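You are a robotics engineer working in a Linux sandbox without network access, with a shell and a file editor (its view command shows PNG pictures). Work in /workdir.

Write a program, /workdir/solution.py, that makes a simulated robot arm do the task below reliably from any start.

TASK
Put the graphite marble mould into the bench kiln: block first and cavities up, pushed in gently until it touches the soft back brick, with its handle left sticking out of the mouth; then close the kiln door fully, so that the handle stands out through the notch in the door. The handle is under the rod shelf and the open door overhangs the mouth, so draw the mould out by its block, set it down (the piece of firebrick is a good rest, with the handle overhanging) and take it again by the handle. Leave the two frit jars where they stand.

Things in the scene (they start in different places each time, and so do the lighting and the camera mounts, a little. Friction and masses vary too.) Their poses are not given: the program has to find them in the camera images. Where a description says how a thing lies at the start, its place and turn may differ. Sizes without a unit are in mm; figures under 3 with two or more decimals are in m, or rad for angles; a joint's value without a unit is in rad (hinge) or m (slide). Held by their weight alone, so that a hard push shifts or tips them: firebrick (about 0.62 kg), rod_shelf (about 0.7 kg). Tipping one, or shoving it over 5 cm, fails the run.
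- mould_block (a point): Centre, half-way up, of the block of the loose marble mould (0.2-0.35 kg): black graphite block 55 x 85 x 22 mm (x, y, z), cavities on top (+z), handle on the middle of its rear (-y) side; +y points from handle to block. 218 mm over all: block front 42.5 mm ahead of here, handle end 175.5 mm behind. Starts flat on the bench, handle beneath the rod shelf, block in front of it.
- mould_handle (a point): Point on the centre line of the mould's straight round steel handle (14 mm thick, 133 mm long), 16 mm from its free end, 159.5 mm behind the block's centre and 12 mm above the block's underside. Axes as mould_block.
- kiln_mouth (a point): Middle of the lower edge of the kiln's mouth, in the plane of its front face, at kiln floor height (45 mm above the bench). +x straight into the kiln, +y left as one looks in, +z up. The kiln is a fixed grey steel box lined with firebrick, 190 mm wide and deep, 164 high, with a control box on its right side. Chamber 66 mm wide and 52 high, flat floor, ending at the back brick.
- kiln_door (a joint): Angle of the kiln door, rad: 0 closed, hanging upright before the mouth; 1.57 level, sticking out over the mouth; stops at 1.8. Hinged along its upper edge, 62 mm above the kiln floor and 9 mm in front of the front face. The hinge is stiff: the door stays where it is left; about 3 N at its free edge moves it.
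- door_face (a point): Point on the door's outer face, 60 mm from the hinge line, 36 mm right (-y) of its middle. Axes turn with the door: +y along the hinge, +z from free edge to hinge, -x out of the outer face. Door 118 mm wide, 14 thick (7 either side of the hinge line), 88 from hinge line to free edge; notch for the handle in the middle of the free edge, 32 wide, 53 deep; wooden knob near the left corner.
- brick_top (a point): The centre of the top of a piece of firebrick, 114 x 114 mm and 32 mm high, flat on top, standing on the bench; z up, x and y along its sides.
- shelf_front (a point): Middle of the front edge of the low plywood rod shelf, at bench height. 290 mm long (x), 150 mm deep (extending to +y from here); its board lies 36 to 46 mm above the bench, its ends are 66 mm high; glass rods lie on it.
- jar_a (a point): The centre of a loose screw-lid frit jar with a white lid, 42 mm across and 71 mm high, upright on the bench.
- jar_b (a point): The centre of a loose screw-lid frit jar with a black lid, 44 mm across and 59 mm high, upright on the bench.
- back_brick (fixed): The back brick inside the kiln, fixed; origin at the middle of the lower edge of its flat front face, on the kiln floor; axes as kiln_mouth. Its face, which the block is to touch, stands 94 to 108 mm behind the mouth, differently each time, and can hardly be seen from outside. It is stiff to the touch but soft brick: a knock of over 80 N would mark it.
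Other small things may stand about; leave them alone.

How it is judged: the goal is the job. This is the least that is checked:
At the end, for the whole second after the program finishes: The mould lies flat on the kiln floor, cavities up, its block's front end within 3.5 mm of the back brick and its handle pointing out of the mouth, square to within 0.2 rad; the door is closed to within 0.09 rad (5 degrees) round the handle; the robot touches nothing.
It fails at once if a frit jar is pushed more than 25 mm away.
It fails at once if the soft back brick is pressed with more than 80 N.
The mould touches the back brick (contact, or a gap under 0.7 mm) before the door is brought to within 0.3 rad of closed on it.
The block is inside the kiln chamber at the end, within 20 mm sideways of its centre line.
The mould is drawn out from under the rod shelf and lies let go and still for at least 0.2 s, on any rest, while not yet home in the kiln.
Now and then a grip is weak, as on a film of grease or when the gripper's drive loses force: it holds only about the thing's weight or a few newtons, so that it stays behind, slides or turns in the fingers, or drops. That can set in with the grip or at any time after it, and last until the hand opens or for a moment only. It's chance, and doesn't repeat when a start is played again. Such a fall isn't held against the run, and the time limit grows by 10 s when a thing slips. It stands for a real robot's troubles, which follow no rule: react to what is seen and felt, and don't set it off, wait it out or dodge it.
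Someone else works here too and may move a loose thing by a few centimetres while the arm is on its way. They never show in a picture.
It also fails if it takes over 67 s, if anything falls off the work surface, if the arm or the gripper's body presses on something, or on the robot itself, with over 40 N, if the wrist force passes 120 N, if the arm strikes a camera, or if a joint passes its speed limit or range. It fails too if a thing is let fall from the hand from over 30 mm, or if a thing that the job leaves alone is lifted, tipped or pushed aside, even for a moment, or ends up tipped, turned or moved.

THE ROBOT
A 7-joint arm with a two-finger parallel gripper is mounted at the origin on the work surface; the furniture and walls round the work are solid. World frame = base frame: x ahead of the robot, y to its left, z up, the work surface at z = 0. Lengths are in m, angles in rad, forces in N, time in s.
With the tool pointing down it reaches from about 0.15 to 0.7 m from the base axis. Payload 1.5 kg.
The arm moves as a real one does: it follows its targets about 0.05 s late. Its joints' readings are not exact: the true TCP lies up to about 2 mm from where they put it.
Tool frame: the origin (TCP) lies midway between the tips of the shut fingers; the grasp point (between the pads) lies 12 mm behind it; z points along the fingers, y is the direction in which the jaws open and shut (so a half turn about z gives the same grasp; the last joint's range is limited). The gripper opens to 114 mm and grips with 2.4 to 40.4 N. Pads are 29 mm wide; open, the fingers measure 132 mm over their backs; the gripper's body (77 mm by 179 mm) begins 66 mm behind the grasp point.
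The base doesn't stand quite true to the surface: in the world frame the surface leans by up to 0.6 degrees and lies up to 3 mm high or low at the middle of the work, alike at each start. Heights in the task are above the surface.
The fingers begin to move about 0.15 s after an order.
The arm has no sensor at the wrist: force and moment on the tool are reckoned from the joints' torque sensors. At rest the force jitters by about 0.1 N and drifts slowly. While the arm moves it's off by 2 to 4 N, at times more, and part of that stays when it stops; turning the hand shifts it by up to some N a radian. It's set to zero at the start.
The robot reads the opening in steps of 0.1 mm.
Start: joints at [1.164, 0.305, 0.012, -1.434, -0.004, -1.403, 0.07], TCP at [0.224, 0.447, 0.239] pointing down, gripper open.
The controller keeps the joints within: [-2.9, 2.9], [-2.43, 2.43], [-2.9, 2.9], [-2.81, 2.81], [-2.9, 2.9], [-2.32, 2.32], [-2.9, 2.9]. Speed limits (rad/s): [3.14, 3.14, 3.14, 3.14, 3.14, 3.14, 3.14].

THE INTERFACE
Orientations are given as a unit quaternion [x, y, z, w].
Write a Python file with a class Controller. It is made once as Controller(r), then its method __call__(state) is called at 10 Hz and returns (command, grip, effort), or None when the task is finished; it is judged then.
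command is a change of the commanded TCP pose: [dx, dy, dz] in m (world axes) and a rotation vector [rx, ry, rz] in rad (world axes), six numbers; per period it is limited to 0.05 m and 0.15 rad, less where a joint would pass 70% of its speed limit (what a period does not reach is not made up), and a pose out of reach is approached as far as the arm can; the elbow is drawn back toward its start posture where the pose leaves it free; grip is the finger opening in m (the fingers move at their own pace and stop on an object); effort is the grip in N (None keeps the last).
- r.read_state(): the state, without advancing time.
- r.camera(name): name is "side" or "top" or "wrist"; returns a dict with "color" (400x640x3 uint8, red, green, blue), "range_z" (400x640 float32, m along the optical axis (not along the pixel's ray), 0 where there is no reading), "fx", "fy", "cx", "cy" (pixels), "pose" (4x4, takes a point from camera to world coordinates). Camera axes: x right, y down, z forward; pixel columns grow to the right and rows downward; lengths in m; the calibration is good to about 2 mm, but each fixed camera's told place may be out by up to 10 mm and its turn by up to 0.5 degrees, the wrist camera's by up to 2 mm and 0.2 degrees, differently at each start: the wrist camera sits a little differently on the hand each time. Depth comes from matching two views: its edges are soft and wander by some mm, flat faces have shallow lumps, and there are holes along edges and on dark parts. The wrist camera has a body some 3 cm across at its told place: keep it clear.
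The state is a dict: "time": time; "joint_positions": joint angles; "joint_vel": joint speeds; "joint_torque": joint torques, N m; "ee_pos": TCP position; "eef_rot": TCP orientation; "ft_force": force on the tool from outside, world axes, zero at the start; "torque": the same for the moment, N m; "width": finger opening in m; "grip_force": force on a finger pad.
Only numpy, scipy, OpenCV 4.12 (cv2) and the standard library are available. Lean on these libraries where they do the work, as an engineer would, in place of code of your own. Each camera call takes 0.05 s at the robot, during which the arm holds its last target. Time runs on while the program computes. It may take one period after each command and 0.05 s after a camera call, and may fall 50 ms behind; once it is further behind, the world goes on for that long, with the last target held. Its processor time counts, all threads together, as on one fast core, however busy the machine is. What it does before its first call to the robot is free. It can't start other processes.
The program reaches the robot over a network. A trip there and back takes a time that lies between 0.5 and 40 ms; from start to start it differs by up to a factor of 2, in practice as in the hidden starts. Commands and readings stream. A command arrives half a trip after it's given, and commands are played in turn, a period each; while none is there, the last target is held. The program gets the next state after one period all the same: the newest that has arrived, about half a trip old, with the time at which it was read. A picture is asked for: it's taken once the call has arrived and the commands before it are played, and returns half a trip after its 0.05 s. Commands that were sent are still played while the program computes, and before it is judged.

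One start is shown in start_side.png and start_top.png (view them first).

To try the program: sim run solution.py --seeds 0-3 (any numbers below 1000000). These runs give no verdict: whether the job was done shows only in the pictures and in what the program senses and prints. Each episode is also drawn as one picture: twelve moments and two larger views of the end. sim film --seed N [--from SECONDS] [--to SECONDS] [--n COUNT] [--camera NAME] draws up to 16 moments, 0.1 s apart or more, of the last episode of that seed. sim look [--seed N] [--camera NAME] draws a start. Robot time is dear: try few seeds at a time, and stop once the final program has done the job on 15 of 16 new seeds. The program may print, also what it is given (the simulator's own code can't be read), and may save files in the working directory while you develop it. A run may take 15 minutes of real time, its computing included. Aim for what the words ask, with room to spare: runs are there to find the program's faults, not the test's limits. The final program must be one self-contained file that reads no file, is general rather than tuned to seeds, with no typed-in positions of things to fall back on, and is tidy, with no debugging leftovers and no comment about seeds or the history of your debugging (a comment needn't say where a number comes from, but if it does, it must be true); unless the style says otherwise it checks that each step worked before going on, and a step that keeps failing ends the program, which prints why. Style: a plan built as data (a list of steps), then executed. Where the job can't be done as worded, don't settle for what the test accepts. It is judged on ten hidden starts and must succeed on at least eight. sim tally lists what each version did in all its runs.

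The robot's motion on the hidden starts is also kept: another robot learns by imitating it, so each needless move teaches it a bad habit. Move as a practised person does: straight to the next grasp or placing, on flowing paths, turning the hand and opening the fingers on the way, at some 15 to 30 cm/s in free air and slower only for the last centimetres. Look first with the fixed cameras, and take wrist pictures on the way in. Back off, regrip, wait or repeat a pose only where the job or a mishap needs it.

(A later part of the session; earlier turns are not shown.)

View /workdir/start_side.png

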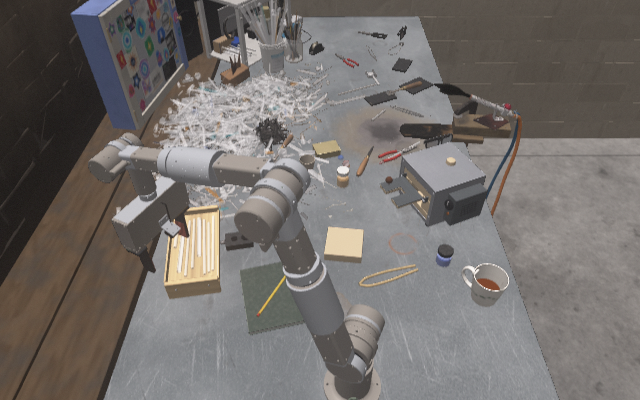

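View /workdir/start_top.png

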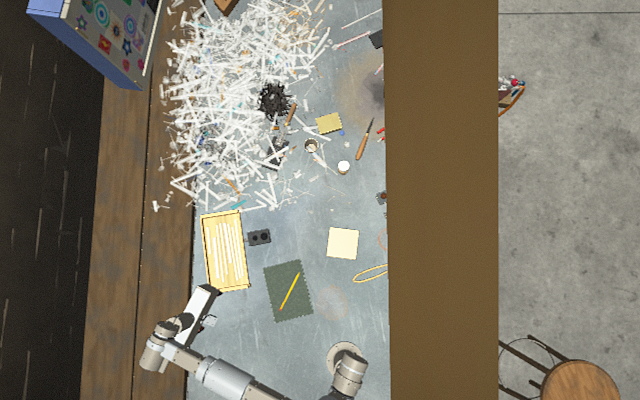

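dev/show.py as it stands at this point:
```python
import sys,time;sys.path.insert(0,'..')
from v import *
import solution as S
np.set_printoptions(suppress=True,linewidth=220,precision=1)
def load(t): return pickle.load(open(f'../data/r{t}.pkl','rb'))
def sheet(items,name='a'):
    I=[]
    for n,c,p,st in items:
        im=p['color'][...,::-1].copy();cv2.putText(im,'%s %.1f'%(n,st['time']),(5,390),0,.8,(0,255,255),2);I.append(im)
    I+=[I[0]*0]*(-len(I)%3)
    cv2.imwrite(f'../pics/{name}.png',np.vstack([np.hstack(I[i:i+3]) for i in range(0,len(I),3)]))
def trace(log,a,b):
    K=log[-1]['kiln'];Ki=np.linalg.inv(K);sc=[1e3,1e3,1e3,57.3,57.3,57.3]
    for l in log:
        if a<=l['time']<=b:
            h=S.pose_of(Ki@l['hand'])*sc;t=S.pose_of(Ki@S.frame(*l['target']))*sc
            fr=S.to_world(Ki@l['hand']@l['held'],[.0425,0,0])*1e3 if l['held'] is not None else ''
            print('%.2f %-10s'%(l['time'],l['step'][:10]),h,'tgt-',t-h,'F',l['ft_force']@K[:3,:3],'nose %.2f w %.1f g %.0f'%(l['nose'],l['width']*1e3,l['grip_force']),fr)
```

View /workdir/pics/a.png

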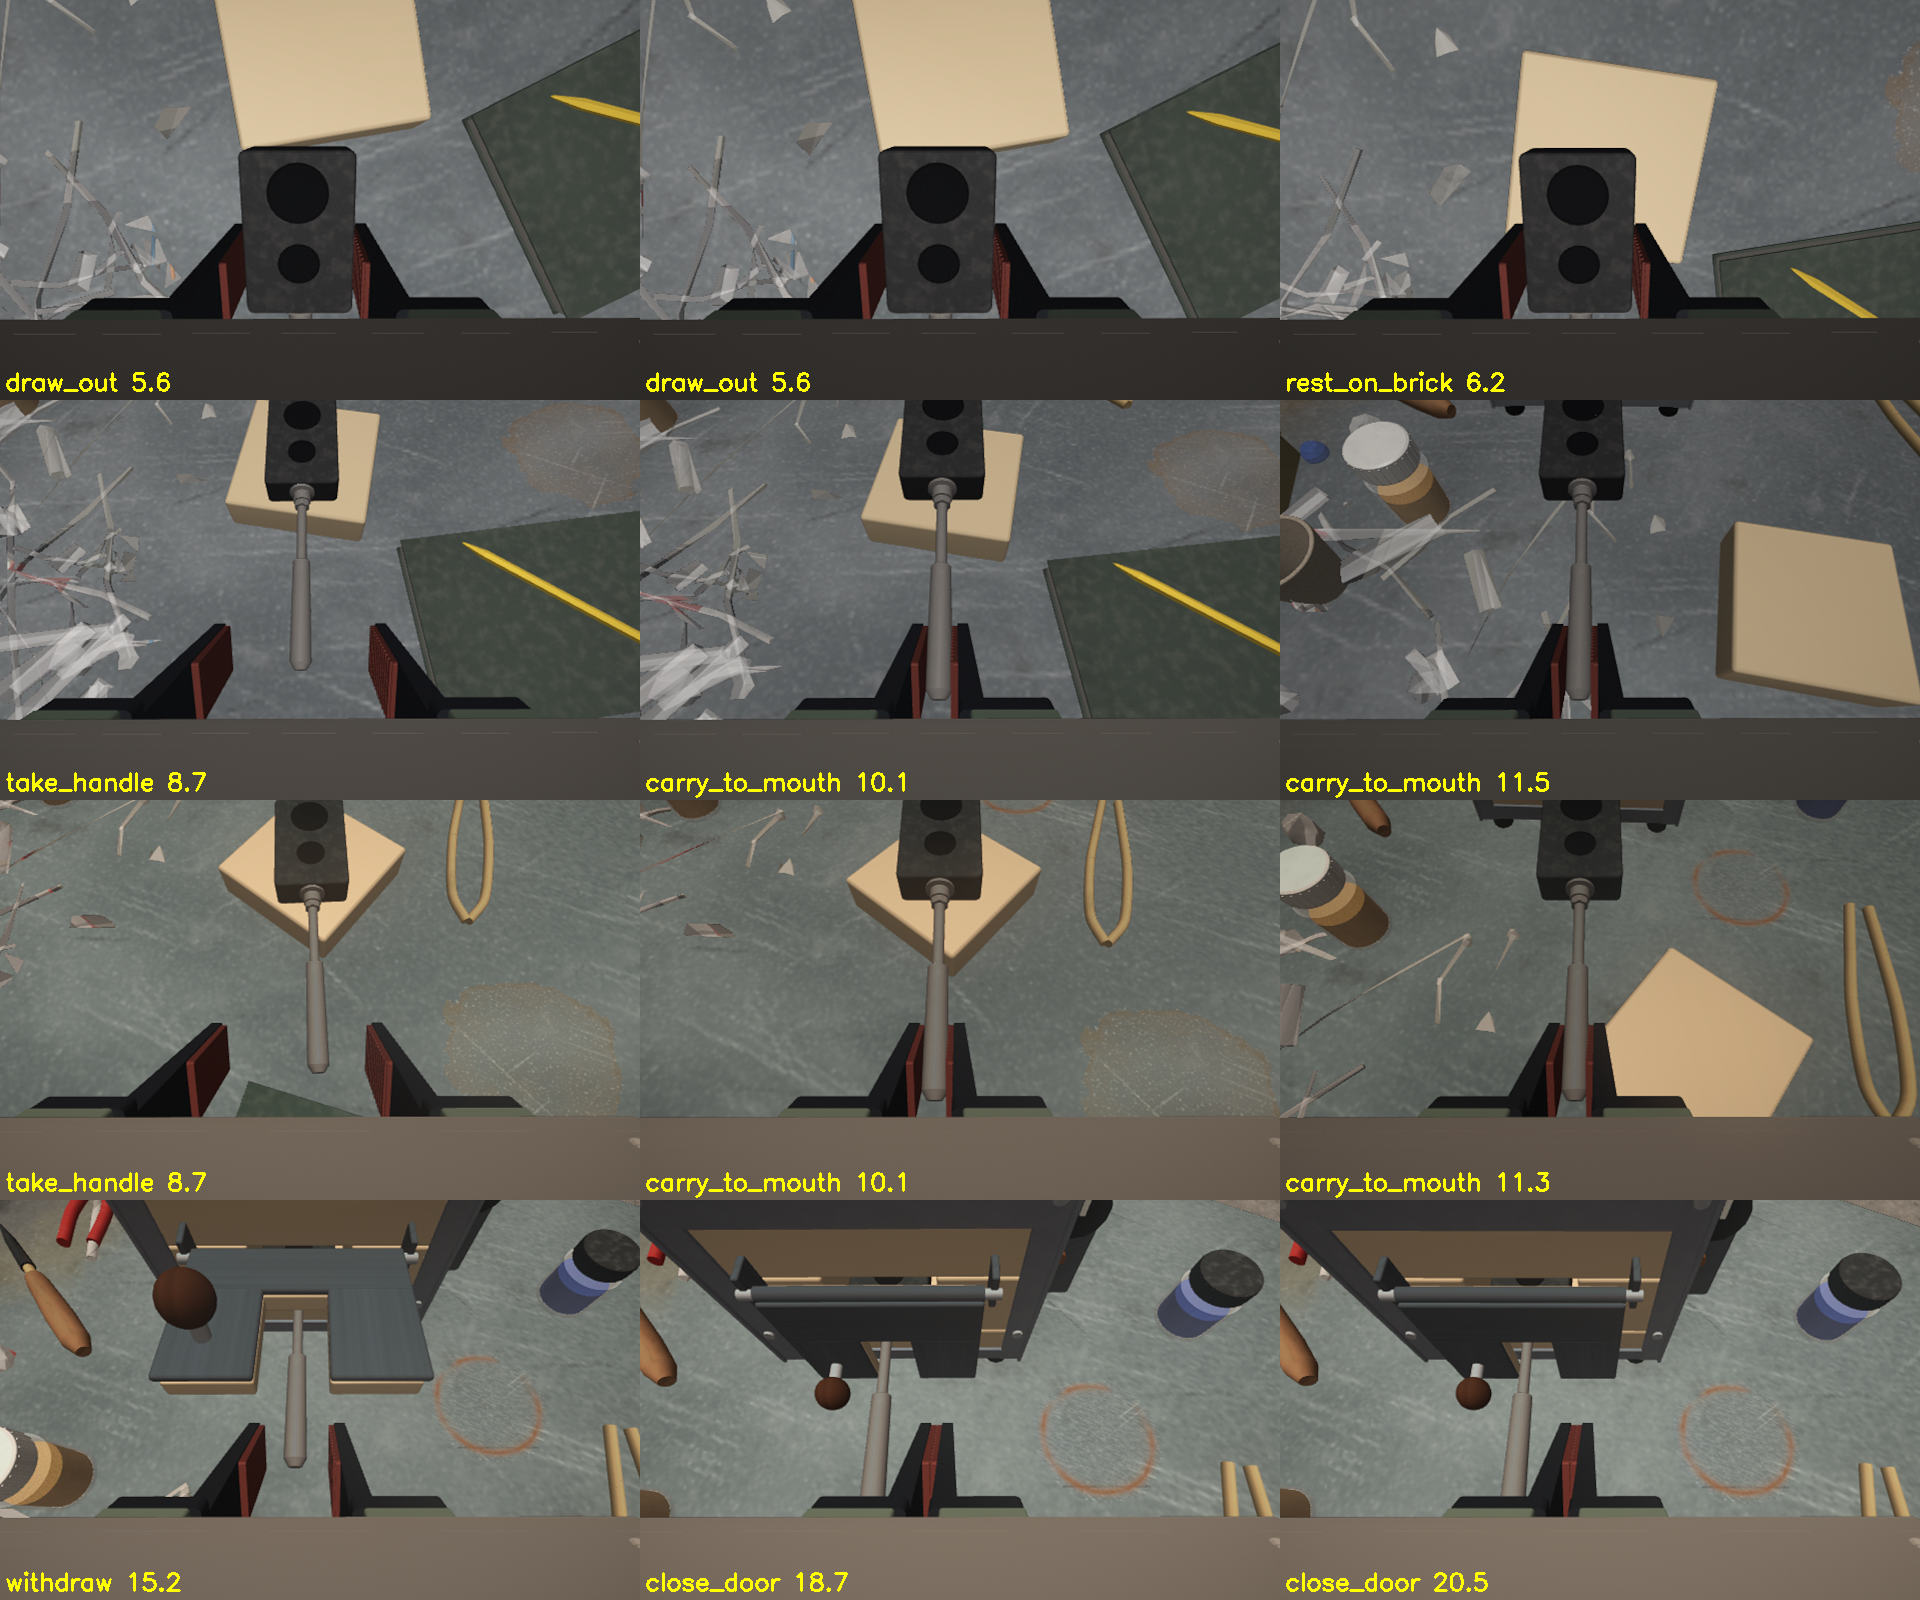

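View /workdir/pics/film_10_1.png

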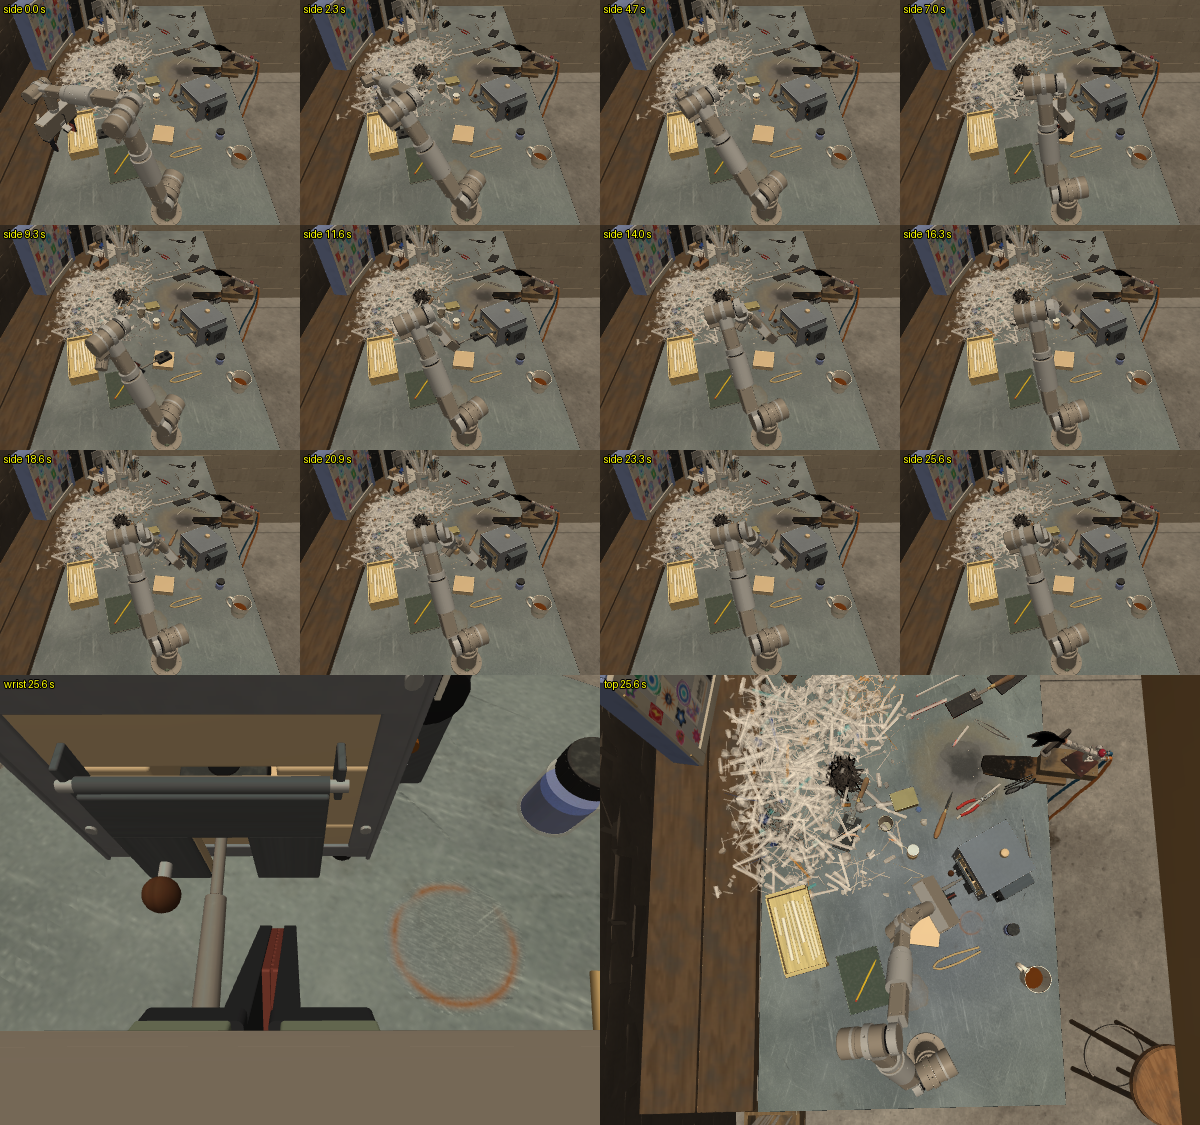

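```bash
cd /workdir/dev; python3 - <<'E'
from show import *
np.set_printoptions(precision=4)
l1,p1=load('564833');K=l1[-1]['kiln'];print(S.pose_of(K))
for n,c,p,st in p1[-5:]:
    v=S.View(p);Q=S.to_local(K,v.cloud(1)[0])
    s=(abs(abs(Q[:,1])-.037)<.014)&(Q[:,2]>.025)&(Q[:,2]<.09)&(Q[:,0]>-.028)&(Q[:,0]<-.012)
    if s.sum()>100:
        print(n,'door',np.polyfit(.107-Q[s,2],Q[s,0],1),[np.median(Q[s&(abs(Q[:,2]-z)<.005),0]).round(4) for z in(.03,.05,.07,.085)])
    s=(abs(abs(Q[:,1])-.087)<.005)&(Q[:,2]>.03)&(Q[:,2]<.13)&(abs(Q[:,0])<.008);print('  frame',np.polyfit(.107-Q[s,2],Q[s,0],1))
for a,b in((0,9.2),): trace(l1,2.2,9)
E
```

```text
[ 0.6237 -0.1596  0.0016 -1.0707 -0.      0.    ]
  frame [-0.0058 -0.0001]
close_door door [-0.0103 -0.0202] [np.float64(-0.0206), np.float64(-0.0206), np.float64(-0.0205), np.float64(-0.0204)]
  frame [-0.0034 -0.    ]
close_door door [-0.011  -0.0202] [np.float64(-0.0206), np.float64(-0.0207), np.float64(-0.0205), np.float64(-0.0205)]
  frame [-0.0028 -0.    ]
close_door door [-0.0121 -0.0202] [np.float64(-0.0206), np.float64(-0.0208), np.float64(-0.0205), np.float64(-0.0205)]
  frame [-0.0035 -0.0001]
close_door door [-0.0094 -0.0203] [np.float64(-0.0205), np.float64(-0.0208), np.float64(-0.0206), np.float64(-0.0205)]
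  frame [-0.0037 -0.0001]
2.29 take_block [-567.4195   67.2263  146.1718    6.561    -0.1464   -0.1211] tgt- [ 15.224   13.6482 -10.0033 -10.4541   0.1464   0.1211] F [-5.2538 -1.1176 -0.3284] nose -0.62 w 85.0 g 0 
2.39 take_block [-558.2052   74.7244  140.1439   -0.2479   -0.139    -0.1404] tgt- [13.5439 12.3258 -9.5817 -9.2932  0.139   0.1404] F [-4.0234 -0.6127  0.4551] nose -0.68 w 85.0 g 0 
2.49 take_block [-548.9849   82.0042  134.4079   -6.5508   -0.1383   -0.1082] tgt- [  9.3848   9.1946 -12.2315  -6.7843   0.1383   0.1082] F [-5.8423 -1.86   -0.3807] nose -0.71 w 85.0 g 0 
2.59 take_block [-541.1682   88.5873  128.1664  -11.5709   -0.116     0.084 ] tgt- [  4.8386   5.2921 -17.8538  -4.2158   0.116   -0.084 ] F [-5.4421 -0.8882 -0.3458] nose -0.75 w 85.0 g 0 
2.69 take_block [-536.2578   91.9455  119.9302  -14.9346   -0.0501   -0.0375] tgt- [  5.6187   1.4977 -24.1245  -0.2863  -0.0374  -0.0401] F [-5.0666 -0.7752  1.4527] nose -0.74 w 85.0 g 0 
2.86 take_block [-534.4487   95.6989  108.163   -15.9498   -0.2288    0.3246] tgt- [  9.1172  -2.6653 -26.8013   1.2572   0.0596  -0.4745] F [-3.8554 -1.059   1.8723] nose -0.65 w 85.0 g 0 
2.96 take_block [-531.4969   94.2647   92.2961  -15.0757   -0.3576    0.0586] tgt- [  9.2811  -1.4856 -24.1886   0.6955   0.1401  -0.2514] F [-4.4047 -1.2775  0.5613] nose -0.59 w 85.0 g 0 
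3.06 take_block [-524.1706   92.8481   78.009   -14.8766   -0.2851   -0.2439] tgt- [  2.4833  -0.1218 -23.2283   0.5132   0.1556   0.2197] F [-5.5523 -1.7242  1.1586] nose -0.74 w 85.0 g 0 
3.23 take_block [-521.3609   93.9379   65.0256  -14.6866   -0.2728    0.032 ] tgt- [  0.2086  -1.2634 -24.1442   0.3404   0.2324   0.1143] F [-4.8681 -0.7208  2.0516] nose -0.78 w 85.0 g 0 
3.33 take_block [-522.9638   94.3896   50.803   -14.4367   -0.2835    0.2956] tgt- [  2.0294  -1.7178 -20.2859   0.0972   0.2787  -0.0813] F [-5.35   -1.2403  0.4269] nose -0.73 w 85.0 g 0 
3.42 take_block [-523.4424   91.975    37.3325  -14.32     -0.0842    0.0484] tgt- [  2.537    0.7181 -13.6636  -0.0187   0.0832   0.1733] F [-6.1779 -1.4947 -0.7456] nose -0.76 w 85.0 g 0 
3.52 take_block [-523.1966   92.7883   27.8688  -14.2855   -0.0712    0.2372] tgt- [  2.2967  -0.0729 -10.1573  -0.0533   0.0703  -0.0155] F [-4.752   0.9445 -0.452 ] nose -0.75 w 85.0 g 0 
3.62 take_block [-521.9601   92.7339   21.3468  -14.3795   -0.0246    0.2165] tgt- [ 1.0625 -0.0096 -6.0058  0.0407  0.0237  0.0052] F [-4.1371 -1.1641 -0.99  ] nose -0.59 w 85.0 g 0 
3.73 take_block [-520.6793   92.5246   16.3193  -14.5058    0.0012    0.1548] tgt- [-0.2184  0.1997 -0.9784  0.1671 -0.0022  0.0668] F [-5.7988 -0.6506 -1.1219] nose -0.62 w 85.0 g 0 
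3.83 take_block [-519.0745   92.9801   14.6804  -14.649     0.014     0.1893] tgt- [-1.8231 -0.2558  0.6606  0.3102 -0.0149  0.0323] F [-6.2163 -1.0412 -1.6364] nose -0.73 w 85.0 g 0 
3.92 take_block [-518.7565   92.7278   13.5932  -14.6804    0.0861    0.1145] tgt- [-2.1411 -0.0035  1.7478  0.3416 -0.0871  0.1072] F [-4.7441 -0.6159  1.5497] nose -0.75 w 83.7 g 0 
4.03 take_block [-519.6121   92.2478   12.4547  -14.5908    0.1239    0.0119] tgt- [-1.2856  0.4765  2.8863  0.2521 -0.1248  0.2097] F [-5.567  -2.675  -0.0794] nose -0.74 w 74.6 g 0 
4.12 take_block [-519.9888   91.865    12.0114  -14.5365    0.1564   -0.0463] tgt- [-0.9089  0.8593  3.3296  0.1978 -0.1574  0.268 ] F [-5.1308 -1.1584 -1.1821] nose -0.64 w 63.5 g 0 
4.22 draw_out   [-520.3487   92.0191   12.5848  -14.4771    0.122     0.0166] tgt- [1.7637 0.0931 3.9068 0.1326 0.3052 0.1886] F [-4.5077 -1.7049 -2.899 ] nose -0.56 w 54.9 g 40 [-465.1735   78.5453   -0.6599]
4.33 draw_out   [-520.0804   91.6968   12.9017  -14.4579    0.2313    0.0326] tgt- [ 8.1642 -1.3497  6.9077  0.0969  1.4306  0.125 ] F [-6.1618 -2.4245 -3.6497] nose -0.63 w 54.9 g 40 [-464.8754   78.2389   -0.2345]
4.42 draw_out   [-516.988    91.1671   15.2019  -14.4153    0.8881    0.1248] tgt- [16.0271 -3.7196 10.0579  0.027   2.8021 -0.0452] F [-3.4779 -2.672  -3.2158] nose -0.56 w 54.9 g 40 [-461.6255   77.7345    2.7191]
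4.53 draw_out   [-509.774    88.645    19.0982  -14.4116    2.325     0.08  ] tgt- [20.8526 -4.3841 12.15   -0.0066  3.5934 -0.0861] F [-6.0663 -0.3748 -4.5755] nose -0.53 w 54.9 g 40 [-454.1274   75.1324    8.0471]
4.62 draw_out   [-498.5568   82.5817   24.542   -14.38      4.5899   -0.4191] tgt- [22.2952 -1.6537 12.3587 -0.0648  3.3079  0.3368] F [-4.4143 -1.4378 -3.0409] nose -0.61 w 54.9 g 40 [-442.5515   68.8896   15.756 ]
4.72 draw_out   [-486.5964   81.0157   30.3688  -14.3976    6.5585   -0.2083] tgt- [24.0916 -3.6743 11.4081 -0.0665  2.7757  0.0708] F [-5.8991 -1.3908 -4.0383] nose -0.59 w 54.9 g 40 [-430.324    67.2874   23.5707]
4.83 draw_out   [-474.0019   78.1983   36.5664  -14.4129    8.3324   -0.2631] tgt- [26.0719 -4.6236  9.1774 -0.0626  1.8465  0.0931] F [-6.2484 -1.9885 -2.3245] nose -0.73 w 54.9 g 40 [-417.5593   64.3972   31.5637]
4.92 draw_out   [-460.9631   78.2308   42.9162  -14.4273    9.3795    0.1562] tgt- [28.0793 -8.5146  5.8352 -0.0517  1.058  -0.3362] F [-5.9455 -0.5806 -3.6718] nose -0.70 w 54.9 g 40 [-404.4213   64.4901   38.9814]
5.03 draw_out   [-444.977    73.6067   46.8718  -14.4651   10.1206   -0.0006] tgt- [27.2566 -7.7662  4.4492 -0.0138  0.3169 -0.1793] F [-6.2772 -0.2886 -4.1629] nose -0.64 w 54.9 g 40 [-388.4085   59.7816   43.6877]
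5.12 draw_out   [-428.1422   68.8838   49.6606  -14.5646   10.398    -0.1038] tgt- [25.5476 -6.9095  4.4531  0.0857  0.0395 -0.0761] F [-5.3507 -0.2674 -2.4207] nose -0.69 w 54.9 g 40 [-371.5894   54.9335   46.7572]
5.22 rest_on_br [-411.5288   64.6648   52.3307  -14.6788   10.4507   -0.1163] tgt- [ 20.9664 -14.8737   2.6261   1.8119  -0.7169  -0.0546] F [-6.0812 -0.7284 -3.2355] nose -0.71 w 54.9 g 40 [-355.1215   50.6      49.4122]
5.39 rest_on_br [-394.8491   59.7831   54.1512  -13.9079    9.9695    0.1799] tgt- [ 19.9172 -25.8189   1.9009   3.1352  -1.1499  -0.3389] F [-8.0755  3.0155 -3.6777] nose -0.70 w 54.9 g 40 [-338.2675   46.5524   50.7483]
5.49 rest_on_br [-386.585    44.4347   54.5166  -12.2735    9.298    -0.131 ] tgt- [ 29.3889 -28.4291   2.7782   3.877   -1.5156  -0.0145] F [-6.5209 -0.837  -3.9274] nose -0.70 w 54.9 g 40 [-329.7068   32.7611   50.4292]
5.59 rest_on_br [-367.2417   27.7209   56.6502   -9.9805    8.5154   -0.0914] tgt- [ 27.8315 -29.7245   1.8908   3.967   -1.7733  -0.0406] F [-7.4096 -1.8055 -3.2839] nose -0.84 w 54.9 g 40 [-310.0008   18.3519   51.7707]
5.69 rest_on_br [-348.5804    9.1963   58.1306   -7.4827    7.5196   -0.144 ] tgt- [ 26.9561 -29.2093   1.6567   3.8522  -1.8177   0.0256] F [-4.7393 -1.5035 -3.1909] nose -0.75 w 54.9 g 40 [-291.0798    2.3306   52.2434]
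5.79 rest_on_br [-330.0478   -9.1029   59.5348   -5.3463    6.4895   -0.1135] tgt- [ 26.1246 -28.8335   1.4928   4.0874  -1.8229   0.0084] F [-5.4999 -1.1132 -2.3491] nose -0.67 w 54.9 g 40 [-272.4453  -13.8026   52.6079]
5.89 rest_on_br [-311.5507  -27.5662   60.8548   -3.0372    5.4582   -0.1342] tgt- [ 23.2257 -26.1511   1.1963   3.8464  -1.7123   0.0409] F [-4.9988 -0.9806 -2.8682] nose -0.72 w 54.9 g 40 [-253.9397  -29.9392   52.8887]
5.99 rest_on_br [-293.9995  -46.4638   62.2143   -0.7033    4.4801   -0.3818] tgt- [ 18.1154 -19.467   -1.2999   2.5499  -1.7058   0.2923] F [-4.2729 -1.5529 -1.6229] nose -0.68 w 54.9 g 40 [-236.4846  -46.5451   53.2625]
6.09 rest_on_br [-279.78    -61.7436   62.4441    1.0882    3.4993   -0.4497] tgt- [11.4939 -8.8067 -2.9676  0.8163 -1.2501  0.3741] F [-4.5575 -1.6302 -3.7115] nose -0.66 w 54.9 g 40 [-222.4873  -60.1233   52.6015]
6.26 rest_on_br [-269.0629  -69.6802   61.0534    1.4097    2.6846   -0.0941] tgt- [ 8.296  -5.4417 -2.9998  0.5521 -0.9551  0.0322] F [-4.3064 -2.2994 -2.3986] nose -0.66 w 54.9 g 40 [-211.928   -67.6594   50.4006]
6.36 rest_on_br [-267.4155  -69.504    59.6304    2.1668    2.0909    0.2686] tgt- [ 14.1678 -10.1894  -2.9997  -0.1476  -0.8811  -0.3168] F [-4.3324 -1.4261 -2.9932] nose -0.72 w 54.9 g 40 [-210.429   -66.6486   48.3899]
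6.46 rest_on_br [-257.6933  -77.1358   58.7704    1.7167    1.493     0.0108] tgt- [11.696  -6.9658 -3.5118  0.3576 -0.7842 -0.0458] F [-3.9974 -1.2281 -4.2675] nose -0.58 w 54.9 g 40 [-200.8046  -74.7915   46.9322]
6.56 rest_on_br [-249.9969  -81.068    58.1118    1.7512    1.055     0.1883] tgt- [ 8.0142 -5.4744 -4.9666  0.3537 -0.6236 -0.2159] F [-6.187   0.2801 -3.3983] nose -0.61 w 54.9 g 40 [-193.203   -78.6511   45.8408]
6.66 rest_on_br [-242.9673  -84.8987   57.1961    1.8211    0.7663    0.2326] tgt- [ 1.2435 -1.8011 -7.9494  0.2859 -0.3528 -0.2597] F [-4.0561 -2.4989 -1.8568] nose -0.79 w 54.9 g 40 [-186.2393  -82.4043   44.6394]
6.76 rest_on_br [-240.5728  -86.6444   53.7934    1.865     0.5379    0.1849] tgt- [-0.895  -0.211  -8.4033  0.2439 -0.1422 -0.2116] F [-2.4164 -2.9372 -1.8517] nose -0.64 w 54.9 g 40 [-183.8968  -84.1192   41.01  ]
6.86 rest_on_br [-241.6727  -86.3401   48.8258    1.9872    0.418     0.1227] tgt- [ 0.3722 -0.6171 -5.9561  0.123  -0.0338 -0.1491] F [-3.9362 -0.5214 -2.4931] nose -0.56 w 54.9 g 40 [-185.0285  -83.7094   35.9229]
6.96 rest_on_br [-242.2194  -86.3328   44.6266    2.087     0.3744    0.0394] tgt- [ 0.919  -0.6244 -1.757   0.0232  0.0097 -0.0658] F [-3.8    -0.5488 -1.4071] nose -0.64 w 54.9 g 40 
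7.06 rest_on_br [-242.1817  -86.2454   44.3991    2.1959    0.3619    0.0026] tgt- [ 0.8813 -0.7118 -1.5294 -0.0857  0.0223 -0.029 ] F [-3.2376 -2.0762 10.097 ] nose -0.39 w 54.9 g 40 
7.16 rest_on_br [-241.7826  -85.4954   43.6383    2.3195    0.4329    0.1576] tgt- [ 0.4822 -1.4618 -0.7686 -0.2093 -0.0487 -0.184 ] F [-4.027  -2.2544 -1.7703] nose -0.35 w 56.1 g 0 
7.26 take_handl [-241.4803  -81.5451   43.7826    2.0779    0.6703    0.7271] tgt- [ 0.1799 -5.4121  1.9047  0.0323 -0.2861 -0.7535] F [-3.7683  1.6051  3.2918] nose -0.57 w 65.3 g 1 
7.36 take_handl [-241.6113  -82.5633   43.6856    2.2558    0.6326    0.4879] tgt- [ 0.3109 -4.3939 10.4208 -0.1456 -0.2484 -0.5143] F [-2.4432 -0.4462  2.7164] nose -0.52 w 74.7 g 1 
7.46 take_handl [-243.1699  -89.2318   45.1683    2.2921    0.1471   -0.5211] tgt- [ 1.4734  2.2616 21.2077 -0.1815  0.3206  0.4947] F [-4.4712 -2.2036 -1.3961] nose -0.56 w 76.6 g 0 
7.56 take_handl [-242.1831  -91.4831   54.5679    1.9046    0.0948   -0.719 ] tgt- [-2.8362  4.4042 19.5128  0.209   1.0732  0.6932] F [-3.4135 -1.7033 -0.192 ] nose -0.57 w 76.8 g 0 
7.66 take_handl [-241.0001  -88.5233   66.5911    1.7478    0.7392   -0.1294] tgt- [-10.8651   1.2205  10.9693   0.3723   1.8715   0.1047] F [-3.0736 -1.924  -1.2597] nose -0.46 w 76.9 g 0 
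7.76 take_handl [-245.8173  -87.8173   74.6591    1.749     1.6785   -0.1707] tgt- [-17.6468   0.1349   3.0253   0.3819   3.3766   0.1478] F [-3.3735 -1.3211  1.7834] nose -0.49 w 76.9 g 0 
7.86 take_handl [-253.272   -85.932    77.6987    1.6654    3.6698    0.162 ] tgt- [-26.1797  -2.2735  -0.1479   0.4806   4.7547  -0.1822] F [-1.4388 -2.3962  0.0736] nose -0.42 w 76.9 g 0 
7.96 take_handl [-266.9142  -86.3635   77.7129    1.4629    6.4092    0.125 ] tgt- [-32.8815  -2.5076  -0.3322   0.7022   6.3028  -0.142 ] F [-2.3401 -1.1455  0.2533] nose -0.31 w 76.9 g 0 
8.06 take_handl [-284.9807  -88.2028   77.5399    1.6202   10.0536   -0.1675] tgt- [-36.6107  -1.3814  -0.3414   0.5653   7.2517   0.154 ] F [-4.443  -0.9149 -0.3749] nose -0.50 w 76.9 g 0 
8.16 take_handl [-307.0025  -88.9473   77.2278    1.6618   14.3491   -0.1977] tgt- [-36.3826  -1.35    -0.2115   0.5442   7.5492   0.1878] F [-3.1684 -0.9625 -1.0789] nose -0.45 w 76.9 g 0 
8.26 take_handl [-330.4762  -86.69     78.0237    1.6352   18.7829    0.4806] tgt- [-33.3974  -4.2777  -1.1787   0.59     7.4333  -0.4873] F [-2.1398 -3.1296  0.06  ] nose -0.20 w 76.9 g 0 
8.36 take_handl [-354.6287  -86.6271   77.9621    1.9235   23.0264    0.6676] tgt- [-25.3227  -4.8667  -1.2515   0.3167   6.5782  -0.6716] F [-4.427  -2.3634 -0.6603] nose -0.28 w 76.9 g 0 
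8.46 take_handl [-373.6867  -87.317    77.6929    1.957    26.8966    0.7524] tgt- [-18.0295  -4.5614  -1.1425   0.2944   5.1964  -0.7546] F [-5.8538 -2.4839  0.0533] nose -0.51 w 76.9 g 0 
8.56 take_handl [-387.4474  -89.2187   76.917     1.7948   29.9559    0.7538] tgt- [-10.4754  -2.8518  -2.7186   0.4639   3.7818  -0.7548] F [-6.0277 -1.3884 -1.063 ] nose -0.57 w 76.9 g 0 
8.66 take_handl [-396.6885  -90.796    75.3849    1.7862   32.1574    0.6743] tgt- [ 1.3201 -5.3327 -8.4118  1.3092  2.1474 -0.6748] F [-5.4715 -1.4226 -1.6605] nose -0.51 w 76.9 g 0 
8.82 take_handl [-398.7086  -90.3963   72.4025    2.0724   33.6083    0.7995] tgt- [  7.7806  -9.563  -15.2809   1.8412   1.2511  -0.7995] F [-5.1683 -2.3443  0.2787] nose -0.43 w 76.9 g 0 
8.93 take_handl [-394.4755  -95.3305   63.7969    2.8457   34.2247    0.5701] tgt- [  7.9847  -5.0142 -13.6275   1.206    0.7283  -0.5701] F [-4.8846 -0.6818 -1.275 ] nose -0.41 w 75.6 g 0
```

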